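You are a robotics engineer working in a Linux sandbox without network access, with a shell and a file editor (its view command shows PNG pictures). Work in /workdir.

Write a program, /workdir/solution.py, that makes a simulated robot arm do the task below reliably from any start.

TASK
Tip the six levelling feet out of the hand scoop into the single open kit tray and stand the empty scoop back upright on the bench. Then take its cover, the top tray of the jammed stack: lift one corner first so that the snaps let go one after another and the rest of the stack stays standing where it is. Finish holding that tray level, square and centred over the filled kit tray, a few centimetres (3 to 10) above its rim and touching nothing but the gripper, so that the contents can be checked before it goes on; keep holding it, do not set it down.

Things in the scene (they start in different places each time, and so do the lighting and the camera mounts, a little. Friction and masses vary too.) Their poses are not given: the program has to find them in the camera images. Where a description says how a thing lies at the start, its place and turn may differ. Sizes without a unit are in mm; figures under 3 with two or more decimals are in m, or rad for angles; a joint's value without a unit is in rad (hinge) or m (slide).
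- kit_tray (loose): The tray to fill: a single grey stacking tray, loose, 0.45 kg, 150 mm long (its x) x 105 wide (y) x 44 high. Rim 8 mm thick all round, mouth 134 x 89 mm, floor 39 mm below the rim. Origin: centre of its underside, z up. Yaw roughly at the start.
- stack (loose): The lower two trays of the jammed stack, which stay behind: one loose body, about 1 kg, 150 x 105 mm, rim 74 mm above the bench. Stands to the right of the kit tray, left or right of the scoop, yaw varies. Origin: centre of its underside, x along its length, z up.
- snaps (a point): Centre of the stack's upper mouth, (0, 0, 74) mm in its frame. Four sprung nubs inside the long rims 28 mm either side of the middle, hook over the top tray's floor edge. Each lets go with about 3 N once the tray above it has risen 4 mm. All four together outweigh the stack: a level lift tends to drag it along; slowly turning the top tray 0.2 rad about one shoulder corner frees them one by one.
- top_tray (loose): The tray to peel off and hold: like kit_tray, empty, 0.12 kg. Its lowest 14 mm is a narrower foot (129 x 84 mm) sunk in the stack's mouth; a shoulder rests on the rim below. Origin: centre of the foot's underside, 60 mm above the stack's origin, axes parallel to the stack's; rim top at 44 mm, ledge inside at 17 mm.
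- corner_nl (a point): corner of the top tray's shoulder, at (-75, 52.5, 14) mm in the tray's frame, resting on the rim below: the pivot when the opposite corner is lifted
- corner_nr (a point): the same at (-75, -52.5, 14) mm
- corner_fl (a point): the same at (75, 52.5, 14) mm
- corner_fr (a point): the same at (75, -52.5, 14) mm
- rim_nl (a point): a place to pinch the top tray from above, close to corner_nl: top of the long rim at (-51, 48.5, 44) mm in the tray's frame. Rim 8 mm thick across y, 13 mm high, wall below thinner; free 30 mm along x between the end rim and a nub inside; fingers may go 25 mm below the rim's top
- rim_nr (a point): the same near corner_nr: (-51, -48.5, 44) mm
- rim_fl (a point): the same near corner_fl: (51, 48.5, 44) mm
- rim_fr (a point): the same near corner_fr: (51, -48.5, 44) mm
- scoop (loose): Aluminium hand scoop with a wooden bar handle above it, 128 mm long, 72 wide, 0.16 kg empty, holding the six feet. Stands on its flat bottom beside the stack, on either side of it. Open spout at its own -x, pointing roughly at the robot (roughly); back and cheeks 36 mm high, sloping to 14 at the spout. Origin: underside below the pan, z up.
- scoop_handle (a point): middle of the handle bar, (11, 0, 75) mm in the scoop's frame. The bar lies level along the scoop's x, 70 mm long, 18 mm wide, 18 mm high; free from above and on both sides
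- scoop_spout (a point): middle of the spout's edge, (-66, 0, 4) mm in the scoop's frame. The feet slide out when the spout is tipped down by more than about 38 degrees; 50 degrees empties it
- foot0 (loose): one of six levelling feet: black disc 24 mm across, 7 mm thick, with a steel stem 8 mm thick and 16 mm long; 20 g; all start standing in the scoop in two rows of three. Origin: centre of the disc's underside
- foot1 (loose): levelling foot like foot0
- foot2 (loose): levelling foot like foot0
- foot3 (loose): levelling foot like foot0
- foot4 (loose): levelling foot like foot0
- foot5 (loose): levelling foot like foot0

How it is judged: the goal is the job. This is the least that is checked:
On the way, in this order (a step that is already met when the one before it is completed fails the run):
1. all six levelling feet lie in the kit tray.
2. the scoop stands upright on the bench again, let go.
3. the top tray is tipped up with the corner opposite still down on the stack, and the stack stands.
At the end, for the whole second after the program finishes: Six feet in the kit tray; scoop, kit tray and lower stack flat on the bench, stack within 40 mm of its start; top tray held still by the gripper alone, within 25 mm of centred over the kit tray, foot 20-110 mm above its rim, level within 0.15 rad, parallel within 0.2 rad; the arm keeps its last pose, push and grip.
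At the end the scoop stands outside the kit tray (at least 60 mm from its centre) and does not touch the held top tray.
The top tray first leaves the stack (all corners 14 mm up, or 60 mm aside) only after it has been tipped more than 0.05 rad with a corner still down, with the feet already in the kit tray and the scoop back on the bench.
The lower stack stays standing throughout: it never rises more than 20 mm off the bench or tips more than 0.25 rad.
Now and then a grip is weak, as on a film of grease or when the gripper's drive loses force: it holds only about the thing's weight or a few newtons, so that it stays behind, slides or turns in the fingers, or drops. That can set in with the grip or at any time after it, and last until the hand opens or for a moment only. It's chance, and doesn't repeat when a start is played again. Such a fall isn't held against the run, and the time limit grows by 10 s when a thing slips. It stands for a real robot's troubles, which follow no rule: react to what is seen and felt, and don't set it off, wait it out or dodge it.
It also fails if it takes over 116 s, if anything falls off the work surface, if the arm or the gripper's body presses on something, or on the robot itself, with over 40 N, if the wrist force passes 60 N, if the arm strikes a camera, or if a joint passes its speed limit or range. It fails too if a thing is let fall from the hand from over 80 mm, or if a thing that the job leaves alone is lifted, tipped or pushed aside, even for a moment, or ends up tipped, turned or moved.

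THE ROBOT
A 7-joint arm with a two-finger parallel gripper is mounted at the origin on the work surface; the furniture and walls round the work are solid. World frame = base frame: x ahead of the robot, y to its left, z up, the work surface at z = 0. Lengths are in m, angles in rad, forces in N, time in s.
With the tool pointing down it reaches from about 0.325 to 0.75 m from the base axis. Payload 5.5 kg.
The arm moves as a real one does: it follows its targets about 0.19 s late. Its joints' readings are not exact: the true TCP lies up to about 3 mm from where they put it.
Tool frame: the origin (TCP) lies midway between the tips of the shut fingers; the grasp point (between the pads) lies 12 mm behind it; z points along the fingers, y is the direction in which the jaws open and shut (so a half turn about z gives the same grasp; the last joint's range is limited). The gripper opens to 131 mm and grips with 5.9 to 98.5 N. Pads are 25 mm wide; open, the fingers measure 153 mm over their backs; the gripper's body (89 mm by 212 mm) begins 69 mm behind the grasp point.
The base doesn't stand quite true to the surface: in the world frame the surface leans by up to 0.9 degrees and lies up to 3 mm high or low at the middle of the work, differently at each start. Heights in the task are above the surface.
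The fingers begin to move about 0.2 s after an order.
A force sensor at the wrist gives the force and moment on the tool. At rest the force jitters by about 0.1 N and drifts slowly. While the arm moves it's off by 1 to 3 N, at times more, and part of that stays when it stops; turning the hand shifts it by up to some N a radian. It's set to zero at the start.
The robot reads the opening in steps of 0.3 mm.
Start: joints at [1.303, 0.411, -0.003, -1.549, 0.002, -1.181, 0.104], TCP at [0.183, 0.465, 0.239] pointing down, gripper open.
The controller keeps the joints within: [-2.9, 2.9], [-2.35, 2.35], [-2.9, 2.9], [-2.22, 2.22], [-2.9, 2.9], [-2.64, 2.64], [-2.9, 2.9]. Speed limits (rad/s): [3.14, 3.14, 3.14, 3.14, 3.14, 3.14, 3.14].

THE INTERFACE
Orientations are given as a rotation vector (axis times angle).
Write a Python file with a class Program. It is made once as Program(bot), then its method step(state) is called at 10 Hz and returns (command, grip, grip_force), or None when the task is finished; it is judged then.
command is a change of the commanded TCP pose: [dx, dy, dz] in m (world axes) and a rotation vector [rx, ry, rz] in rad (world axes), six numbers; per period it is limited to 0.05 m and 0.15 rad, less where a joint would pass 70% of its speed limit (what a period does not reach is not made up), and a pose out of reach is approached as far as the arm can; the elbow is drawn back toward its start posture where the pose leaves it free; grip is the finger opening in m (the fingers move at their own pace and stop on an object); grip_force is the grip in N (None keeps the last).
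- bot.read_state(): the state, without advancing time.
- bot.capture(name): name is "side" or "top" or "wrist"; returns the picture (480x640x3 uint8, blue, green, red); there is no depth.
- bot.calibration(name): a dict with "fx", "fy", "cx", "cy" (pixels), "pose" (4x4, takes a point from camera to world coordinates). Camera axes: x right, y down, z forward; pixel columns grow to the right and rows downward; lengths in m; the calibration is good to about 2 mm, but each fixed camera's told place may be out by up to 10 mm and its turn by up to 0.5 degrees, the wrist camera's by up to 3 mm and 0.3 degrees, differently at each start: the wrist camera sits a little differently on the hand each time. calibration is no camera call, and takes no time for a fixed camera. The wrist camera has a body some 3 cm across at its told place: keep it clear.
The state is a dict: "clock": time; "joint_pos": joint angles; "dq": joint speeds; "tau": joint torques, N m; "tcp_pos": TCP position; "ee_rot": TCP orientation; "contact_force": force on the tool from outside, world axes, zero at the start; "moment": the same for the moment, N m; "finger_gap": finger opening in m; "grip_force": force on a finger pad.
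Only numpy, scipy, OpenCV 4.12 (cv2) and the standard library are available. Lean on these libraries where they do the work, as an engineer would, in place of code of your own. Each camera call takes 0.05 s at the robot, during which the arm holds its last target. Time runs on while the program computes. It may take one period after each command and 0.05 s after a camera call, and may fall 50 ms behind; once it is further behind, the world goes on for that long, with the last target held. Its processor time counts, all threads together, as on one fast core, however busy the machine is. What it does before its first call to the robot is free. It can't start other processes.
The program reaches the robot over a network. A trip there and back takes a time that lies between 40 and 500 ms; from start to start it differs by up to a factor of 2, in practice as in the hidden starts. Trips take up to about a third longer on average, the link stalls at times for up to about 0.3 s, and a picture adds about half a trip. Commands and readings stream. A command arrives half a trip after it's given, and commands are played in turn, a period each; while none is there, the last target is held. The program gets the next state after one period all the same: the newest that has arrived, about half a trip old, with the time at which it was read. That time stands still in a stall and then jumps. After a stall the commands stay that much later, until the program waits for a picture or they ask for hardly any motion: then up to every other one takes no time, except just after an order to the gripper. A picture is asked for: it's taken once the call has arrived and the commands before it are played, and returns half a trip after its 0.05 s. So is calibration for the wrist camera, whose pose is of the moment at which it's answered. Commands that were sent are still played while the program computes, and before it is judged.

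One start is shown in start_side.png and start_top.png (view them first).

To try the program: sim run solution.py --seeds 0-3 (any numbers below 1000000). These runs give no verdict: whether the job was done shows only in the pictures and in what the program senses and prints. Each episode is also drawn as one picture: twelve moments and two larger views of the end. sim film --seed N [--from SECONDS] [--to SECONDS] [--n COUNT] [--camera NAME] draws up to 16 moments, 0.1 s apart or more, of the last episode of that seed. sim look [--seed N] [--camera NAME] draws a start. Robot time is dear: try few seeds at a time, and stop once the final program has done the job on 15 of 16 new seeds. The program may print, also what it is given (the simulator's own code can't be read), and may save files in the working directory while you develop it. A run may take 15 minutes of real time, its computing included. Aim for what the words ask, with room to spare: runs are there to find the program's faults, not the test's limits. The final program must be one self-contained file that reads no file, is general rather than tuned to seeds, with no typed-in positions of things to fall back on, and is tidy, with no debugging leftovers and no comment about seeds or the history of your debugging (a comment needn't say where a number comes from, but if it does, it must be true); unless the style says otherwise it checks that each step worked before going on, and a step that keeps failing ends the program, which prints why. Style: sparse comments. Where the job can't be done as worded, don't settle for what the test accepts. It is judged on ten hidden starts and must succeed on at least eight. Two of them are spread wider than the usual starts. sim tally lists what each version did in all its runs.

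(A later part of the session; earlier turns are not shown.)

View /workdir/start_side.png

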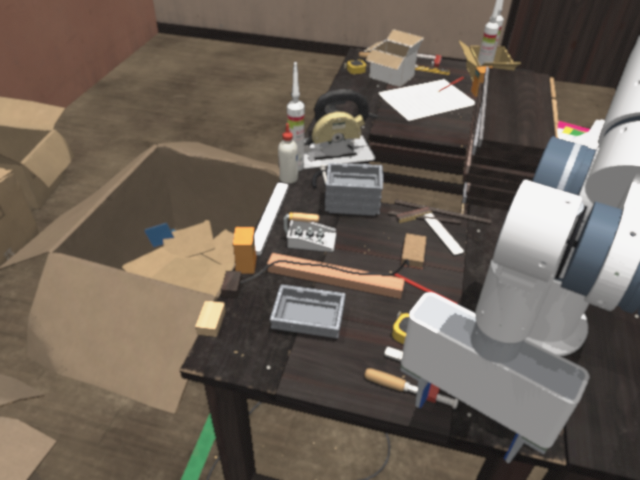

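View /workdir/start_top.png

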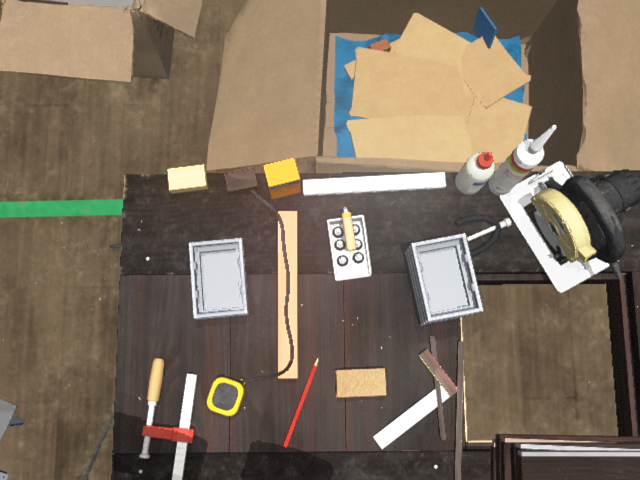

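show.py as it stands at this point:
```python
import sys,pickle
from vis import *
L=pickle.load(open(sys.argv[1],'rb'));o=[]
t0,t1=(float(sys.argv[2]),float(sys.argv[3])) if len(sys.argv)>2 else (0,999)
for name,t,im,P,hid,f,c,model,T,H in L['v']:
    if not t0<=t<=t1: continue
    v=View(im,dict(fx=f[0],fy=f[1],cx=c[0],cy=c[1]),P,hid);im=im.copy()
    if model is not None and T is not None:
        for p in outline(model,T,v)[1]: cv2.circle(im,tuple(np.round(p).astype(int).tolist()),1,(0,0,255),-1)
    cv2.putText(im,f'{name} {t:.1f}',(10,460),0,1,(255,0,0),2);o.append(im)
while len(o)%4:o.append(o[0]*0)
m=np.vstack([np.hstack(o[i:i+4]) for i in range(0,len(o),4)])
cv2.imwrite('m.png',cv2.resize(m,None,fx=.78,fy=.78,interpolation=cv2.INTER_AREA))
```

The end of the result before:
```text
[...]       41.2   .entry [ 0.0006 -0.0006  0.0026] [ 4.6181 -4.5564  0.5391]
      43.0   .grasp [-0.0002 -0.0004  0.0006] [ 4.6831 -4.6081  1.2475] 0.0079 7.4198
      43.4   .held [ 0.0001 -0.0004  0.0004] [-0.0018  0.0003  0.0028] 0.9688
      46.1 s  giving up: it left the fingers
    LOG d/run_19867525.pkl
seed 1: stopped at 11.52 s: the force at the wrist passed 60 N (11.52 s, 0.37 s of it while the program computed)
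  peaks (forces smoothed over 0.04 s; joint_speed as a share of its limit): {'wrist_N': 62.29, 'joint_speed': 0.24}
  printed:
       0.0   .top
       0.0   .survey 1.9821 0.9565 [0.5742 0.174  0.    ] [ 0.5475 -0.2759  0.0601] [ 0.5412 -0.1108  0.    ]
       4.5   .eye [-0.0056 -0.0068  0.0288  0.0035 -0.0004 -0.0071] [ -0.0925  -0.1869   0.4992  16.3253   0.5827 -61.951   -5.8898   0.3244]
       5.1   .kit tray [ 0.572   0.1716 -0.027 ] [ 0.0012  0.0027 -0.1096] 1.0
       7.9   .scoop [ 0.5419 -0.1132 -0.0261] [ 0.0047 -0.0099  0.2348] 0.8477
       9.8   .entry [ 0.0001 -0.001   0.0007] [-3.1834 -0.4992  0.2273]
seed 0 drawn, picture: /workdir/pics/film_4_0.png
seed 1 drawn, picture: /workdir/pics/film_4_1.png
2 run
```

```bash
cd /workdir; cat > tr.py <<'E'
import sys,pickle,numpy as np
np.set_printoptions(precision=3,suppress=True,linewidth=200)
L=pickle.load(open(sys.argv[1],'rb'))
k=int(sys.argv[4]) if len(sys.argv)>4 else 1
for st,T,o,f in L['st'][::k]:
    if float(sys.argv[2])<=st['clock']<=float(sys.argv[3]): print(f"{st['clock']:.2f}",(st['tcp_pos']*1000).round(1),((st['tcp_pos']-T[:3,3])*1000).round(1),st['contact_force'].round(1),st['moment'].round(2),o,f,round(st['finger_gap']*1000,1),round(st['grip_force'],1))
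E
python3 tr.py d/run_19867525.pkl 8 12; python3 tr.py d/run_19867525.pkl 28 32;python3 tr.py d/run_19867525.pkl 41.5 47; python3 show.py d/run_19867525.pkl; sim look --seed 1 --camera wrist
```

View /workdir/m.png

View /workdir/pics/film_4_0.png

```text
8.07 [ 583.  -119.2   86. ] [-0.4 -0.9 -0.1] [ 4.3 -3.7  0.6] [-0.17 -0.15 -0.05] 0.045 30.0 45.0 0.0
8.17 [ 582.7 -119.2   85.5] [-0.7 -0.8 -0.6] [ 4.2 -3.9  0.6] [-0.17 -0.16 -0.05] 0.045 30.0 45.0 0.0
8.28 [ 582.6 -119.2   85.3] [-0.9 -0.9  0.5] [ 4.4 -3.9  0.5] [-0.18 -0.16 -0.05] 0.045 30.0 45.0 0.0
8.38 [ 582.4 -119.1   84.9] [-1.1 -0.8  3.5] [ 4.2 -3.9  0.8] [-0.18 -0.15 -0.05] 0.045 30.0 45.0 0.0
8.47 [ 582.2 -119.1   84.5] [-1.4 -0.8  8.2] [ 4.1 -4.   0.7] [-0.18 -0.16 -0.06] 0.045 30.0 45.0 0.0
8.58 [ 582.5 -119.1   84.5] [-1.1 -1.  14.2] [ 4.4 -3.7  0.6] [-0.17 -0.16 -0.05] 0.045 30.0 45.0 0.0
8.68 [ 583.1 -119.2   83.8] [-0.6 -1.1 19.2] [ 4.4 -4.2  0.2] [-0.17 -0.15 -0.06] 0.045 30.0 45.0 0.0
8.75 [ 583.6 -119.2   82.8] [-0.1 -1.2 22.7] [ 4.6 -3.8  0.6] [-0.17 -0.14 -0.06] 0.045 30.0 45.0 0.0
8.88 [ 585.5 -119.5   79.6] [ 1.7 -1.5 22.2] [ 4.6 -4.   1.1] [-0.18 -0.19 -0.05] 0.045 30.0 45.0 0.0
8.95 [ 584.9 -119.3   75. ] [ 1.1 -1.2 18. ] [ 3.1 -4.6  0.3] [-0.17 -0.14 -0.05] 0.045 30.0 45.0 0.0
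9.07 [ 583.7 -118.9   66.3] [-0.2 -0.9  9.3] [ 4.2 -4.3  0.7] [-0.18 -0.15 -0.06] 0.045 30.0 45.0 0.0
9.15 [ 583.4 -118.9   62.6] [-0.4 -0.9  5.5] [ 4.7 -4.   0.5] [-0.17 -0.15 -0.05] 0.045 30.0 45.0 0.0
9.27 [ 583.3 -118.9   59.2] [-0.5 -0.9  2.2] [ 4.8 -3.9  0.5] [-0.16 -0.14 -0.05] 0 60 45.0 0.0
9.38 [ 583.5 -119.    58.3] [-0.3 -0.9  1.2] [ 4.6 -3.8  0.6] [-0.17 -0.16 -0.05] 0 60 45.0 0.0
9.45 [ 583.6 -119.    58. ] [-0.2 -0.9  0.9] [ 4.5 -3.9  0.7] [-0.18 -0.15 -0.05] 0 60 45.0 0.0
9.58 [ 583.4 -118.9   57.4] [-0.4 -0.9  0.3] [ 4.5 -4.   0.5] [-0.18 -0.15 -0.05] 0 60 45.0 0.0
9.68 [ 583.2 -118.9   57. ] [-0.6 -0.8 -0.1] [ 4.6 -4.1  0.6] [-0.18 -0.15 -0.05] 0 60 32.3 0.0
9.75 [ 583.1 -118.8   56.8] [-0.7 -0.8 -0.3] [ 4.2 -3.4  2.9] [ 0.01 -0.15 -0.02] 0 60 17.8 17.6
10.12 [ 583.2 -119.    56.7] [-0.6 -0.9 -0.4] [ 2.1 -1.5 16. ] [ 0.33  0.31 -0.05] 0 60 17.4 60.0
10.22 [ 583.2 -119.    56.7] [-0.6 -1.  -0.4] [ 1.7 -1.6 17.9] [ 0.38  0.38 -0.06] 0 60 17.4 60.0
10.32 [ 583.2 -119.1   56.7] [-0.6 -1.  -0.4] [ 1.6 -1.5 18.7] [ 0.41  0.4  -0.05] 0 60 17.4 60.0
10.77 [ 583.2 -119.1   56.6] [-0.6 -1.  -4.4] [ 1.2 -0.6 23.3] [ 0.57  0.49 -0.06] 0 60 17.4 60.0
10.86 [ 583.2 -119.1   56.6] [ -0.6  -1.  -13.2] [ 1.3 -0.7 23.3] [ 0.57  0.48 -0.06] 0 60 17.4 60.0
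10.92 [ 583.2 -119.1   56.6] [ -0.6  -1.  -19.7] [ 1.  -0.7 23.2] [ 0.58  0.55 -0.06] 0 60 17.4 60.0
11.05 [ 583.3 -119.    56.7] [ -0.6  -1.  -20.3] [ 4.9 -4.7 -0.3] [-0.39 -0.2  -0.06] 0 60 17.4 60.0
11.17 [ 580.7 -118.1   61. ] [ -3.2  -0.1 -16. ] [ 3.  -3.2 -3.1] [-0.14 -0.09 -0.06] 0 60 17.4 60.0
11.27 [ 580.1 -118.5   68.7] [-3.7 -0.5 -8.4] [ 3.2 -3.9 -1.6] [-0.17 -0.02 -0.05] 0 60 17.4 60.0
11.34 [ 581.9 -118.9   73.4] [-1.9 -0.8 -3.7] [ 4.4 -3.8 -1.7] [-0.19 -0.17 -0.05] 0 60 17.4 60.0
12.00 [ 583.3 -118.9   77.4] [-0.5 -0.8 -3.8] [ 4.5 -3.9 -2.3] [-0.17 -0.14 -0.05] 0 60 17.4 60.0
28.17 [ 582.9 -120.    87.2] [-0.3 -0.9  1.4] [ 4.5 -3.7 -0.8] [-0.17 -0.14 -0.05] 0 15 17.4 60.0
28.27 [ 582.9 -120.    87.2] [-0.4 -0.9  3.8] [ 4.2 -3.7 -1.4] [-0.17 -0.14 -0.05] 0 15 17.4 60.0
28.36 [ 582.9 -119.9   87.1] [-0.3 -0.9  7.5] [ 4.4 -3.8 -0.8] [-0.19 -0.14 -0.05] 0 15 17.8 15.0
28.42 [ 582.9 -119.9   86.9] [-0.3 -0.8 12. ] [ 4.  -3.7 -0.5] [-0.17 -0.14 -0.06] 0 15 17.8 15.0
28.42 [ 582.9 -119.9   86.9] [-0.3 -0.8 17. ] [ 4.  -3.7 -0.5] [-0.17 -0.14 -0.06] 0 15 17.8 15.0
28.42 [ 582.9 -119.9   86.9] [-0.3 -0.8 21.7] [ 4.  -3.7 -0.5] [-0.17 -0.14 -0.06] 0 15 17.8 15.0
28.77 [ 583.4 -120.    82.3] [ 0.1 -0.9 21. ] [ 4.2 -3.5 -1.1] [-0.16 -0.14 -0.05] 0 15 17.8 15.0
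28.88 [ 583.8 -120.1   81.9] [ 0.5 -1.1 23.2] [ 3.9 -4.  -1. ] [-0.16 -0.12 -0.05] 0 15 17.8 15.0
28.92 [ 584.1 -120.1   81.6] [ 0.8 -1.1 23.9] [ 4.3 -4.1 -0.9] [-0.17 -0.14 -0.06] 0 15 17.8 15.0
29.04 [ 584.6 -120.1   78. ] [ 1.4 -1.1 20.3] [ 4.8 -3.8 -0.3] [-0.18 -0.17 -0.05] 0 15 17.8 15.0
29.16 [ 583.4 -119.9   71. ] [ 0.2 -0.8 13.4] [ 5.4 -4.4 -0.7] [-0.17 -0.12 -0.05] 0 15 17.8 15.0
29.26 [ 583.  -119.9   65.9] [-0.3 -0.9  8.2] [ 4.  -4.  -1.1] [-0.17 -0.15 -0.05] 0 15 17.8 15.0
29.38 [ 582.8 -120.    61.7] [-0.4 -0.9  4. ] [ 4.  -4.1 -1. ] [-0.17 -0.14 -0.05] 0 15 17.8 15.0
29.88 [ 582.3 -120.4   56.6] [-0.9 -1.3 -1.1] [ 3.9 -3.2  9.1] [ 0.02 -0.15 -0.03] 0 15 17.8 15.0
29.98 [ 582.3 -120.4   56.5] [-0.9 -1.3 -1.1] [ 2.2 -2.  16.3] [ 0.3   0.28 -0.04] 0 15 17.8 15.0
30.08 [ 582.3 -120.4   56.6] [-0.9 -1.3 -1.1] [ 2.6 -2.8 13.3] [ 0.16  0.11 -0.04] 0.045 15 17.8 15.0
30.15 [ 582.3 -120.4   56.6] [-0.9 -1.3 -1.1] [ 2.2 -2.9 13.8] [ 0.17  0.14 -0.04] 0.045 15 17.8 15.0
30.15 [ 582.3 -120.4   56.6] [-0.9 -1.3 -1.1] [ 2.2 -2.9 13.8] [ 0.17  0.14 -0.04] 0.045 15 17.8 15.0
30.36 [ 582.3 -120.4   56.6] [-0.9 -1.3 -1.1] [ 2.3 -2.9 13.5] [ 0.16  0.14 -0.05] 0.045 15 17.8 15.0
30.46 [ 581.5 -119.8   55.1] [-1.8 -0.7 -2.6] [ 4.1 -4.  -0.2] [-0.15 -0.12 -0.05] 0.045 15 27.3 0.0
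30.58 [ 581.6 -119.8   55.7] [-1.6 -0.7 -2. ] [ 4.4 -4.3  0.2] [-0.18 -0.16 -0.05] 0.045 15 43.4 0.0
31.02 [ 582.8 -120.    58. ] [-0.4 -0.9  0.4] [ 4.5 -3.9  0.5] [-0.17 -0.16 -0.04] 0.045 15 45.0 0.0
31.11 [ 582.8 -120.    58.1] [-0.4 -0.9  0.4] [ 4.4 -4.   0.6] [-0.17 -0.15 -0.05] 0.045 15 45.0 0.0
31.21 [ 582.9 -120.    58.1] [-0.4 -0.9  0.5] [ 4.2 -3.9  0.7] [-0.17 -0.16 -0.05] 0.045 15 45.0 0.0
31.31 [ 582.8 -119.9   58.1] [-0.4 -0.9  0.4] [ 4.7 -3.8  0.7] [-0.17 -0.16 -0.05] 0.045 15 45.0 0.0
31.43 [ 582.9 -119.9   58.1] [-0.4 -0.8  0.4] [ 4.5 -4.1  0.6] [-0.17 -0.16 -0.05] 0.045 15 45.0 0.0
31.53 [ 582.9 -119.9   58.1] [-0.4 -0.9 -3.7] [ 4.6 -3.9  0.7] [-0.17 -0.16 -0.05] 0.045 15 45.0 0.0
31.62 [ 582.9 -120.    58.1] [ -0.4  -0.9 -14.3] [ 4.4 -4.1  0.7] [-0.17 -0.16 -0.05] 0.045 15 45.0 0.0
31.71 [ 582.8 -119.9   58.2] [ -0.4  -0.9 -27.2] [ 4.2 -3.9  0.5] [-0.17 -0.16 -0.05] 0.045 15 45.0 0.0
31.82 [ 583.6 -120.    59.4] [  0.4  -0.9 -35.6] [ 5.4 -3.7  0.3] [-0.18 -0.19 -0.04] 0.045 15 45.0 0.0
31.82 [ 583.6 -120.    59.4] [  0.4  -0.9 -38.3] [ 5.4 -3.7  0.3] [-0.18 -0.19 -0.04] 0.045 15 45.0 0.0
41.50 [ 513.2 -200.7  105.8] [ 0.  -0.5 14.3] [ 4.5 -4.4  0.5] [-0.18 -0.17 -0.06] 0.032 15 32.0 0.0
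41.58 [ 513.2 -200.7  105. ] [ 0.  -0.5 17.9] [ 4.4 -4.6  0.8] [-0.17 -0.17 -0.05] 0.032 15 32.0 0.0
41.69 [ 513.1 -200.7  101.7] [-0.1 -0.5 15.5] [ 4.4 -4.9  0.5] [-0.18 -0.16 -0.05] 0.032 15 32.0 0.0
41.78 [ 512.9 -200.4   97.4] [-0.2 -0.2 11.2] [ 4.2 -4.4  0.8] [-0.18 -0.17 -0.06] 0.032 15 32.0 0.0
41.89 [ 512.9 -200.2   92.2] [-0.2  0.   6. ] [ 3.9 -4.4  0.5] [-0.17 -0.18 -0.06] 0.032 15 32.0 0.0
41.99 [ 512.7 -200.3   89.1] [-0.4 -0.1  2.9] [ 4.6 -4.4  0.2] [-0.18 -0.17 -0.06] 0 60 32.0 0.0
42.08 [ 512.9 -200.6   88.2] [-0.3 -0.3  2. ] [ 4.5 -4.2  0.4] [-0.19 -0.17 -0.05] 0 60 32.0 0.0
42.19 [ 513.2 -200.7   87.8] [ 0.  -0.5  1.7] [ 4.8 -4.5  0.5] [-0.19 -0.18 -0.06] 0 60 32.0 0.0
42.30 [ 513.2 -200.7   87.6] [ 0.  -0.5  1.4] [ 4.6 -4.7  0.4] [-0.19 -0.17 -0.06] 0 60 32.0 0.0
42.40 [ 513.1 -200.7   87.4] [-0.  -0.5  1.2] [ 4.4 -4.5  0.6] [-0.19 -0.17 -0.05] 0 60 20.9 0.0
42.49 [ 513.1 -200.7   87.3] [-0.1 -0.4  1.1] [ 4.5 -4.6  1.2] [-0.12 -0.15 -0.06] 0 60 7.6 60.0
42.83 [ 513.  -200.6   86.9] [-0.1 -0.4  0.7] [ 5.2 -4.6  1.2] [-0.16 -0.22 -0.04] 0 60 7.9 7.4
42.92 [ 513.  -200.6   86.8] [-0.2 -0.4  0.6] [ 4.6 -4.8  0.9] [-0.17 -0.25 -0.04] 0 60 7.9 7.4
43.02 [ 512.9 -200.6   86.8] [-0.2 -0.4  0.6] [ 4.7 -4.6  1.2] [-0.17 -0.23 -0.05] 0 60 7.9 7.4
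43.54 [ 512.7 -200.6   86.4] [-0.5 -0.4  0.2] [ 4.9 -4.8  1.1] [-0.21 -0.23 -0.05] 0 60 7.9 7.4
43.63 [ 512.7 -200.6   86.4] [-0.5 -0.3  0. ] [ 4.7 -4.9  1.1] [-0.21 -0.22 -0.06] 0 60 7.9 7.4
43.73 [ 512.6 -200.5   86.5] [-0.6 -0.2 -0.2] [ 4.6 -4.3 -0.2] [-0.14 -0.19 -0.06] 0 60 7.9 7.4
43.85 [ 512.9 -200.4   87. ] [-0.3 -0.1 -0. ] [ 4.4 -4.4 -0.1] [-0.14 -0.14 -0.06] 0 60 7.9 7.4
43.88 [ 513.  -200.4   87. ] [-0.2 -0.1 -0.4] [ 4.5 -4.7 -0. ] [-0.13 -0.14 -0.06] 0 60 7.9 7.4
44.04 [ 513.2 -200.6   87.2] [-0.  -0.3 -0.8] [ 4.7 -4.5  0.3] [-0.11 -0.19 -0.06] 0 60 7.9 7.4
44.14 [ 512.1 -200.3   87.2] [-1.1  0.  -1.5] [ 4.9 -4.   1.3] [-0.16 -0.27 -0.05] 0 60 7.9 7.4
44.25 [ 511.4 -200.1   87.3] [-1.9  0.3 -2.1] [ 4.6 -4.2 -0.3] [-0.11 -0.12 -0.05] 0 60 7.9 7.4
44.33 [ 512.2 -200.4   88.2] [-1.2  0.1 -2. ] [ 3.7 -4.5 -0.4] [-0.15 -0.15 -0.06] 0 60 7.9 7.4
44.43 [ 512.8 -200.6   89.2] [-0.6 -0.1 -1.9] [ 4.2 -3.7 -0.3] [-0.15 -0.13 -0.06] 0 60 7.9 7.4
44.55 [ 513.2 -200.9   90.4] [-0.2 -0.3 -1.7] [ 4.4 -4.4 -0.4] [-0.12 -0.13 -0.06] 0 60 7.9 7.4
44.62 [ 513.4 -201.    91.2] [-0.1 -0.3 -2. ] [ 4.5 -4.3 -0. ] [-0.1  -0.14 -0.06] 0 60 7.9 7.4
44.74 [ 513.9 -201.3   92.8] [ 0.3 -0.5 -1.4] [ 4.  -3.9 -0.8] [-0.04 -0.15 -0.04] 0 60 7.9 7.4
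44.85 [ 514.2 -201.5   94.3] [ 0.6 -0.6 -1. ] [ 4.3 -2.9 -0.2] [ 0.05 -0.17 -0.04] 0 60 7.9 7.4
44.92 [ 514.5 -201.7   95.2] [ 0.7 -0.7 -1.3] [ 4.5 -2.6  0.1] [ 0.12 -0.18 -0.03] 0 60 7.9 7.4
45.03 [ 514.2 -201.8   95.5] [ 0.3 -0.7 -2.3] [ 4.9 -2.8  0.8] [ 0.11 -0.31 -0.01] 0 60 7.9 7.4
45.14 [ 513.9 -201.9   95.9] [-0.1 -0.7 -3.2] [ 4.5 -2.9  0.1] [ 0.19 -0.33 -0.01] 0 60 7.9 7.4
45.23 [ 513.7 -201.9   96.5] [-0.4 -0.5 -3.9] [ 4.7 -3.6 -0. ] [ 0.03 -0.26 -0.  ] 0 60 7.9 7.4
45.33 [ 513.6 -201.9   97.4] [-0.6 -0.3 -4.2] [ 4.5 -3.1 -0.3] [-0.01 -0.23 -0.01] 0 60 7.9 7.4
45.43 [ 513.8 -201.9   98.7] [-0.6 -0.2 -4.3] [ 4.2 -3.9 -0.4] [-0.04 -0.23 -0.02] 0 60 7.9 7.4
45.51 [ 513.8 -201.9   99.6] [-0.7 -0.  -4.7] [ 4.2 -3.8 -0.2] [-0.05 -0.23 -0.02] 0 60 7.9 7.4
45.56 [ 513.9 -201.9  100.2] [-0.7  0.1 -5.4] [ 4.2 -4.1 -0.2] [-0.05 -0.24 -0.03] 0 60 7.9 7.4
45.72 [ 514.1 -202.   102.1] [-0.7  0.3 -4.7] [ 4.6 -2.7 -0.2] [-0.02 -0.25 -0.03] 0 60 7.9 7.4
45.81 [ 514.3 -202.   103.3] [-0.7  0.4 -4.7] [ 4.4 -3.3  0. ] [ 0.02 -0.26 -0.04] 0 60 7.9 7.4
45.93 [ 514.5 -202.1  104.9] [-0.7  0.5 -4.4] [ 4.2 -2.4  0. ] [ 0.11 -0.28 -0.05] 0 60 7.9 7.4
46.04 [ 514.6 -202.3  106.3] [-0.6  0.6 -4.1] [ 5.  -2.8 -0.2] [ 0.16 -0.28 -0.06] 0 60 7.6 7.4
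46.13 [ 514.8 -202.8  107.5] [-0.6  0.2 -4. ] [ 4.3 -4.7  0.4] [-0.34 -0.26 -0.05] 0 60 3.5 0.0
picture: /workdir/pics/look_9.png
```

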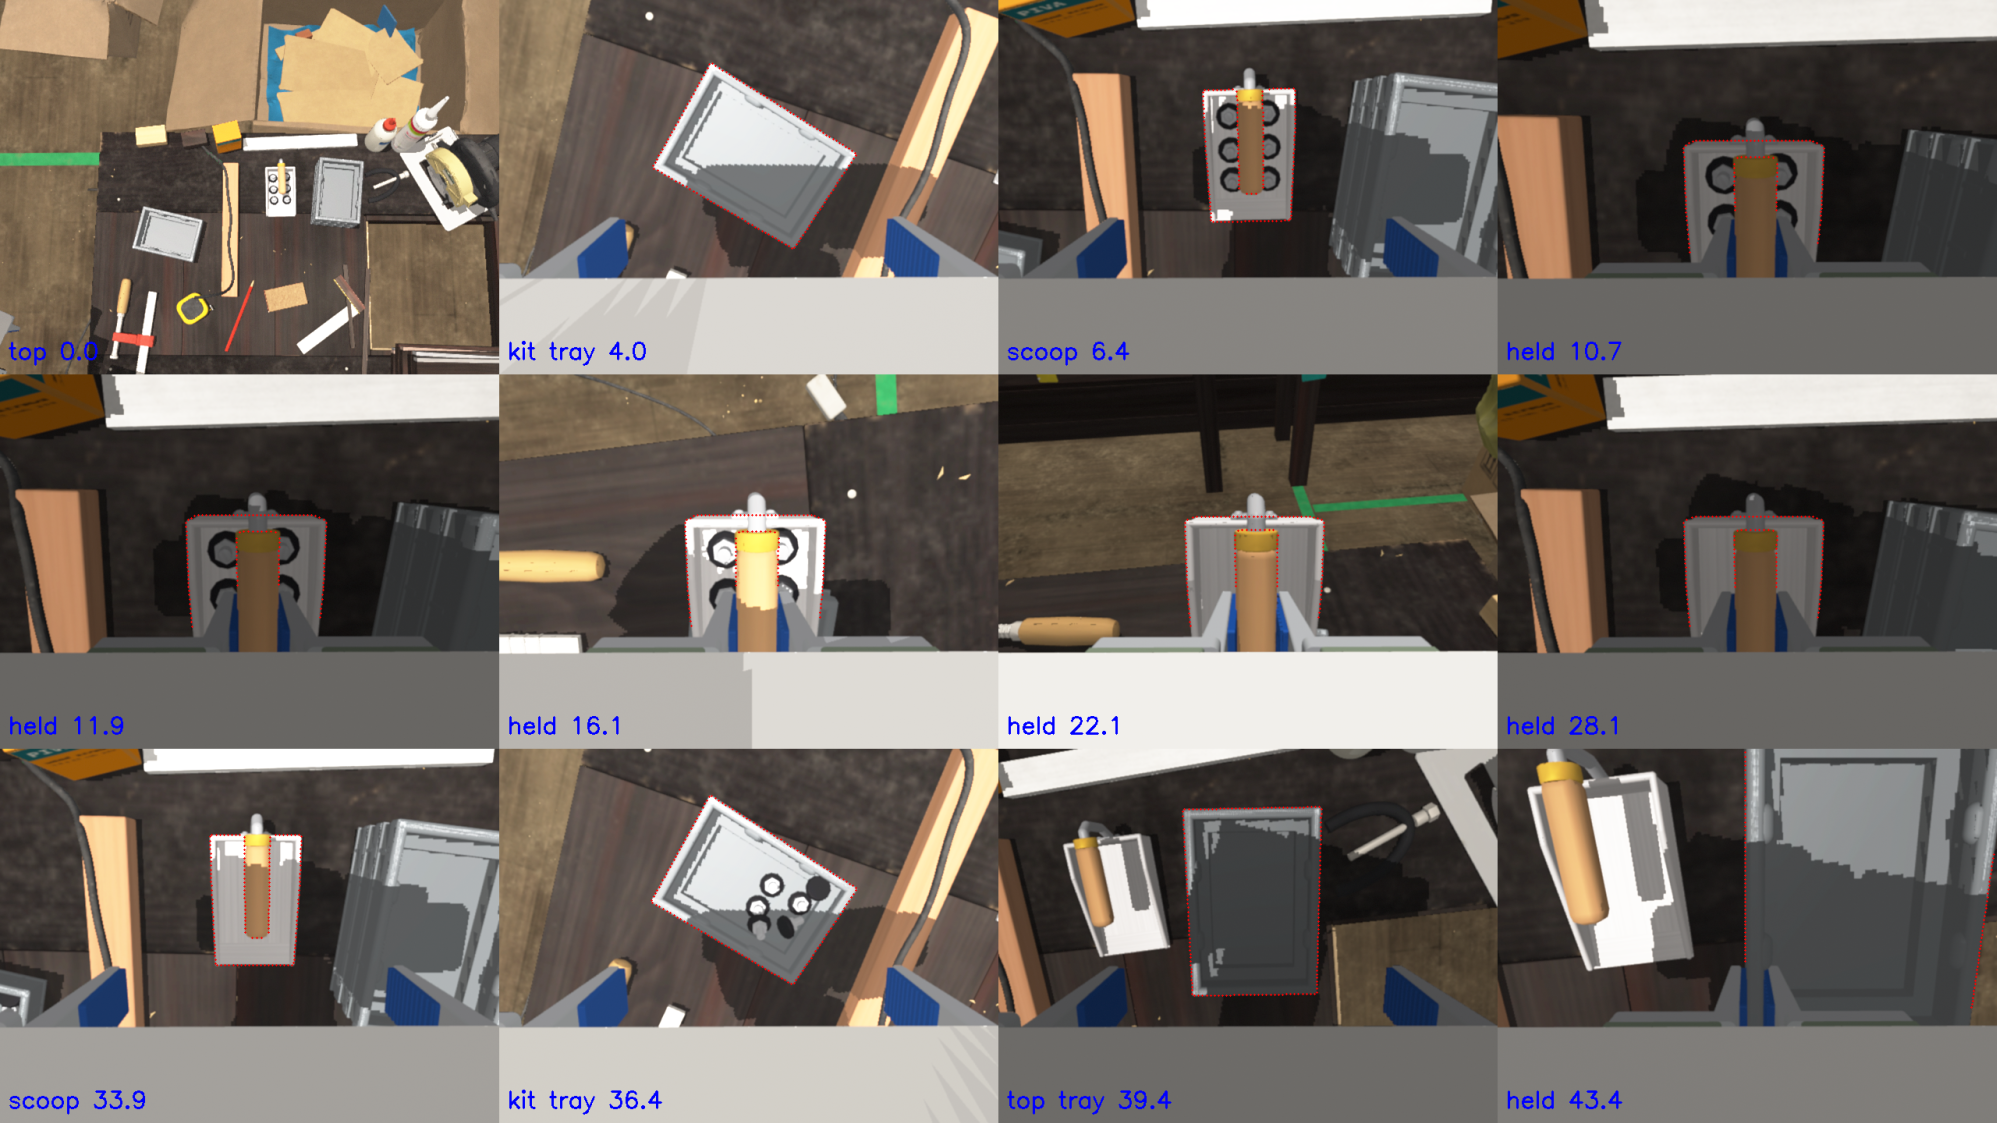

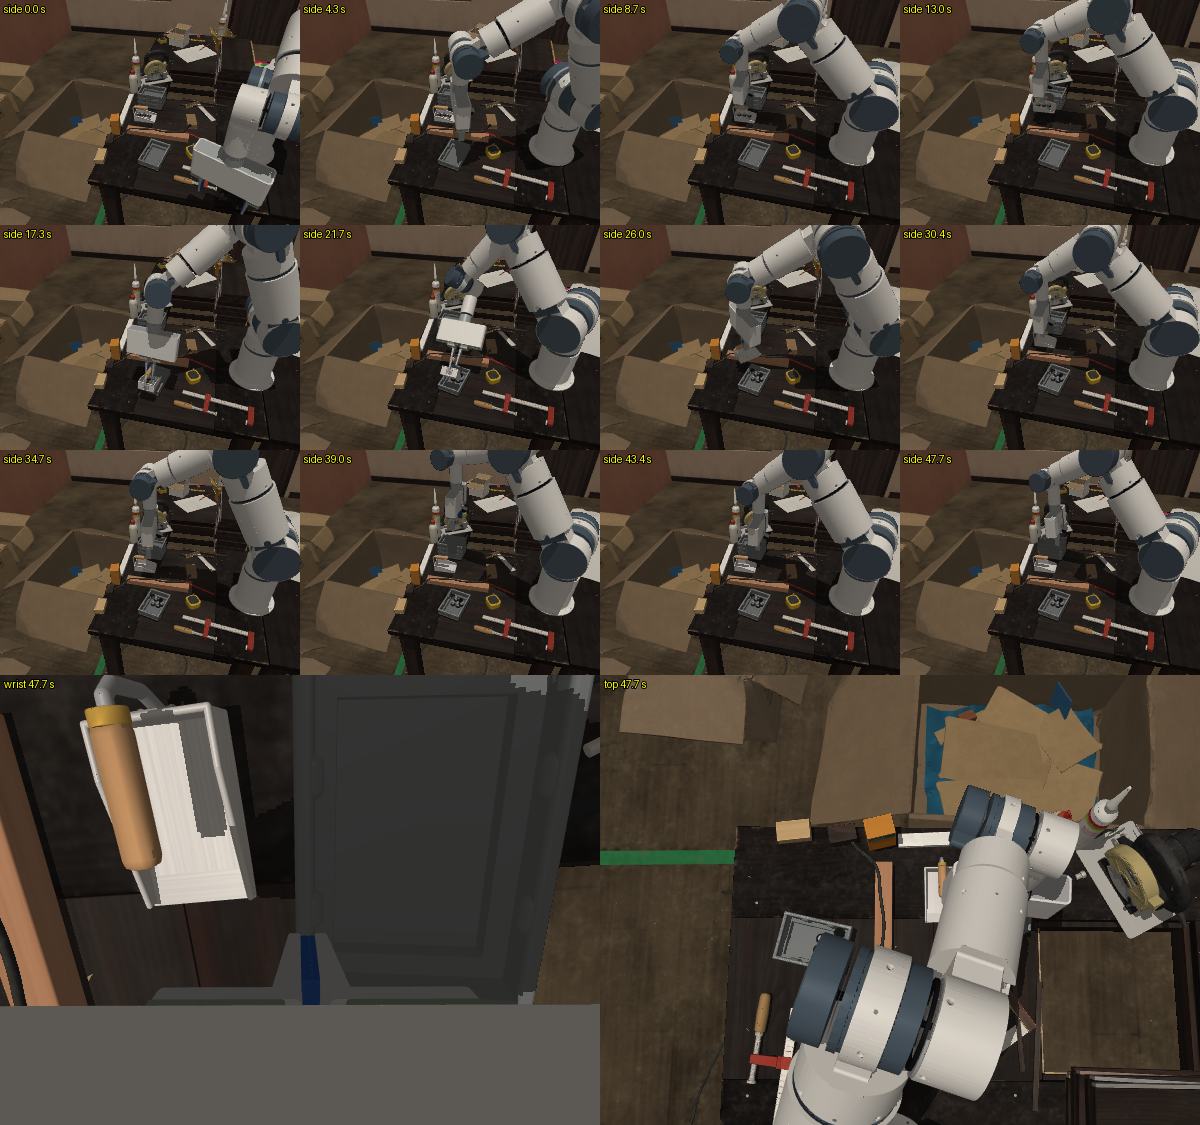

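```bash
cd /workdir; sim film --seed 1 --from 4.3 --to 4.6 --n 2 --camera wrist; for s in 2 3 4 5 6 7 8; do sim look --seed $s --camera wrist; done; ls pics
```

```text
picture: /workdir/pics/part_0_1.png
picture: /workdir/pics/look_10.png
picture: /workdir/pics/look_11.png
picture: /workdir/pics/look_12.png
picture: /workdir/pics/look_13.png
picture: /workdir/pics/look_14.png
picture: /workdir/pics/look_15.png
picture: /workdir/pics/look_16.png
film_1_0.png
film_2_0.png
film_4_0.png
film_4_1.png
look_1.png
look_10.png
look_11.png
look_12.png
look_13.png
look_14.png
look_15.png
look_16.png
look_2.png
look_3.png
look_4.png
look_5.png
look_6.png
look_7.png
look_8.png
look_9.png
part_0_1.png
```

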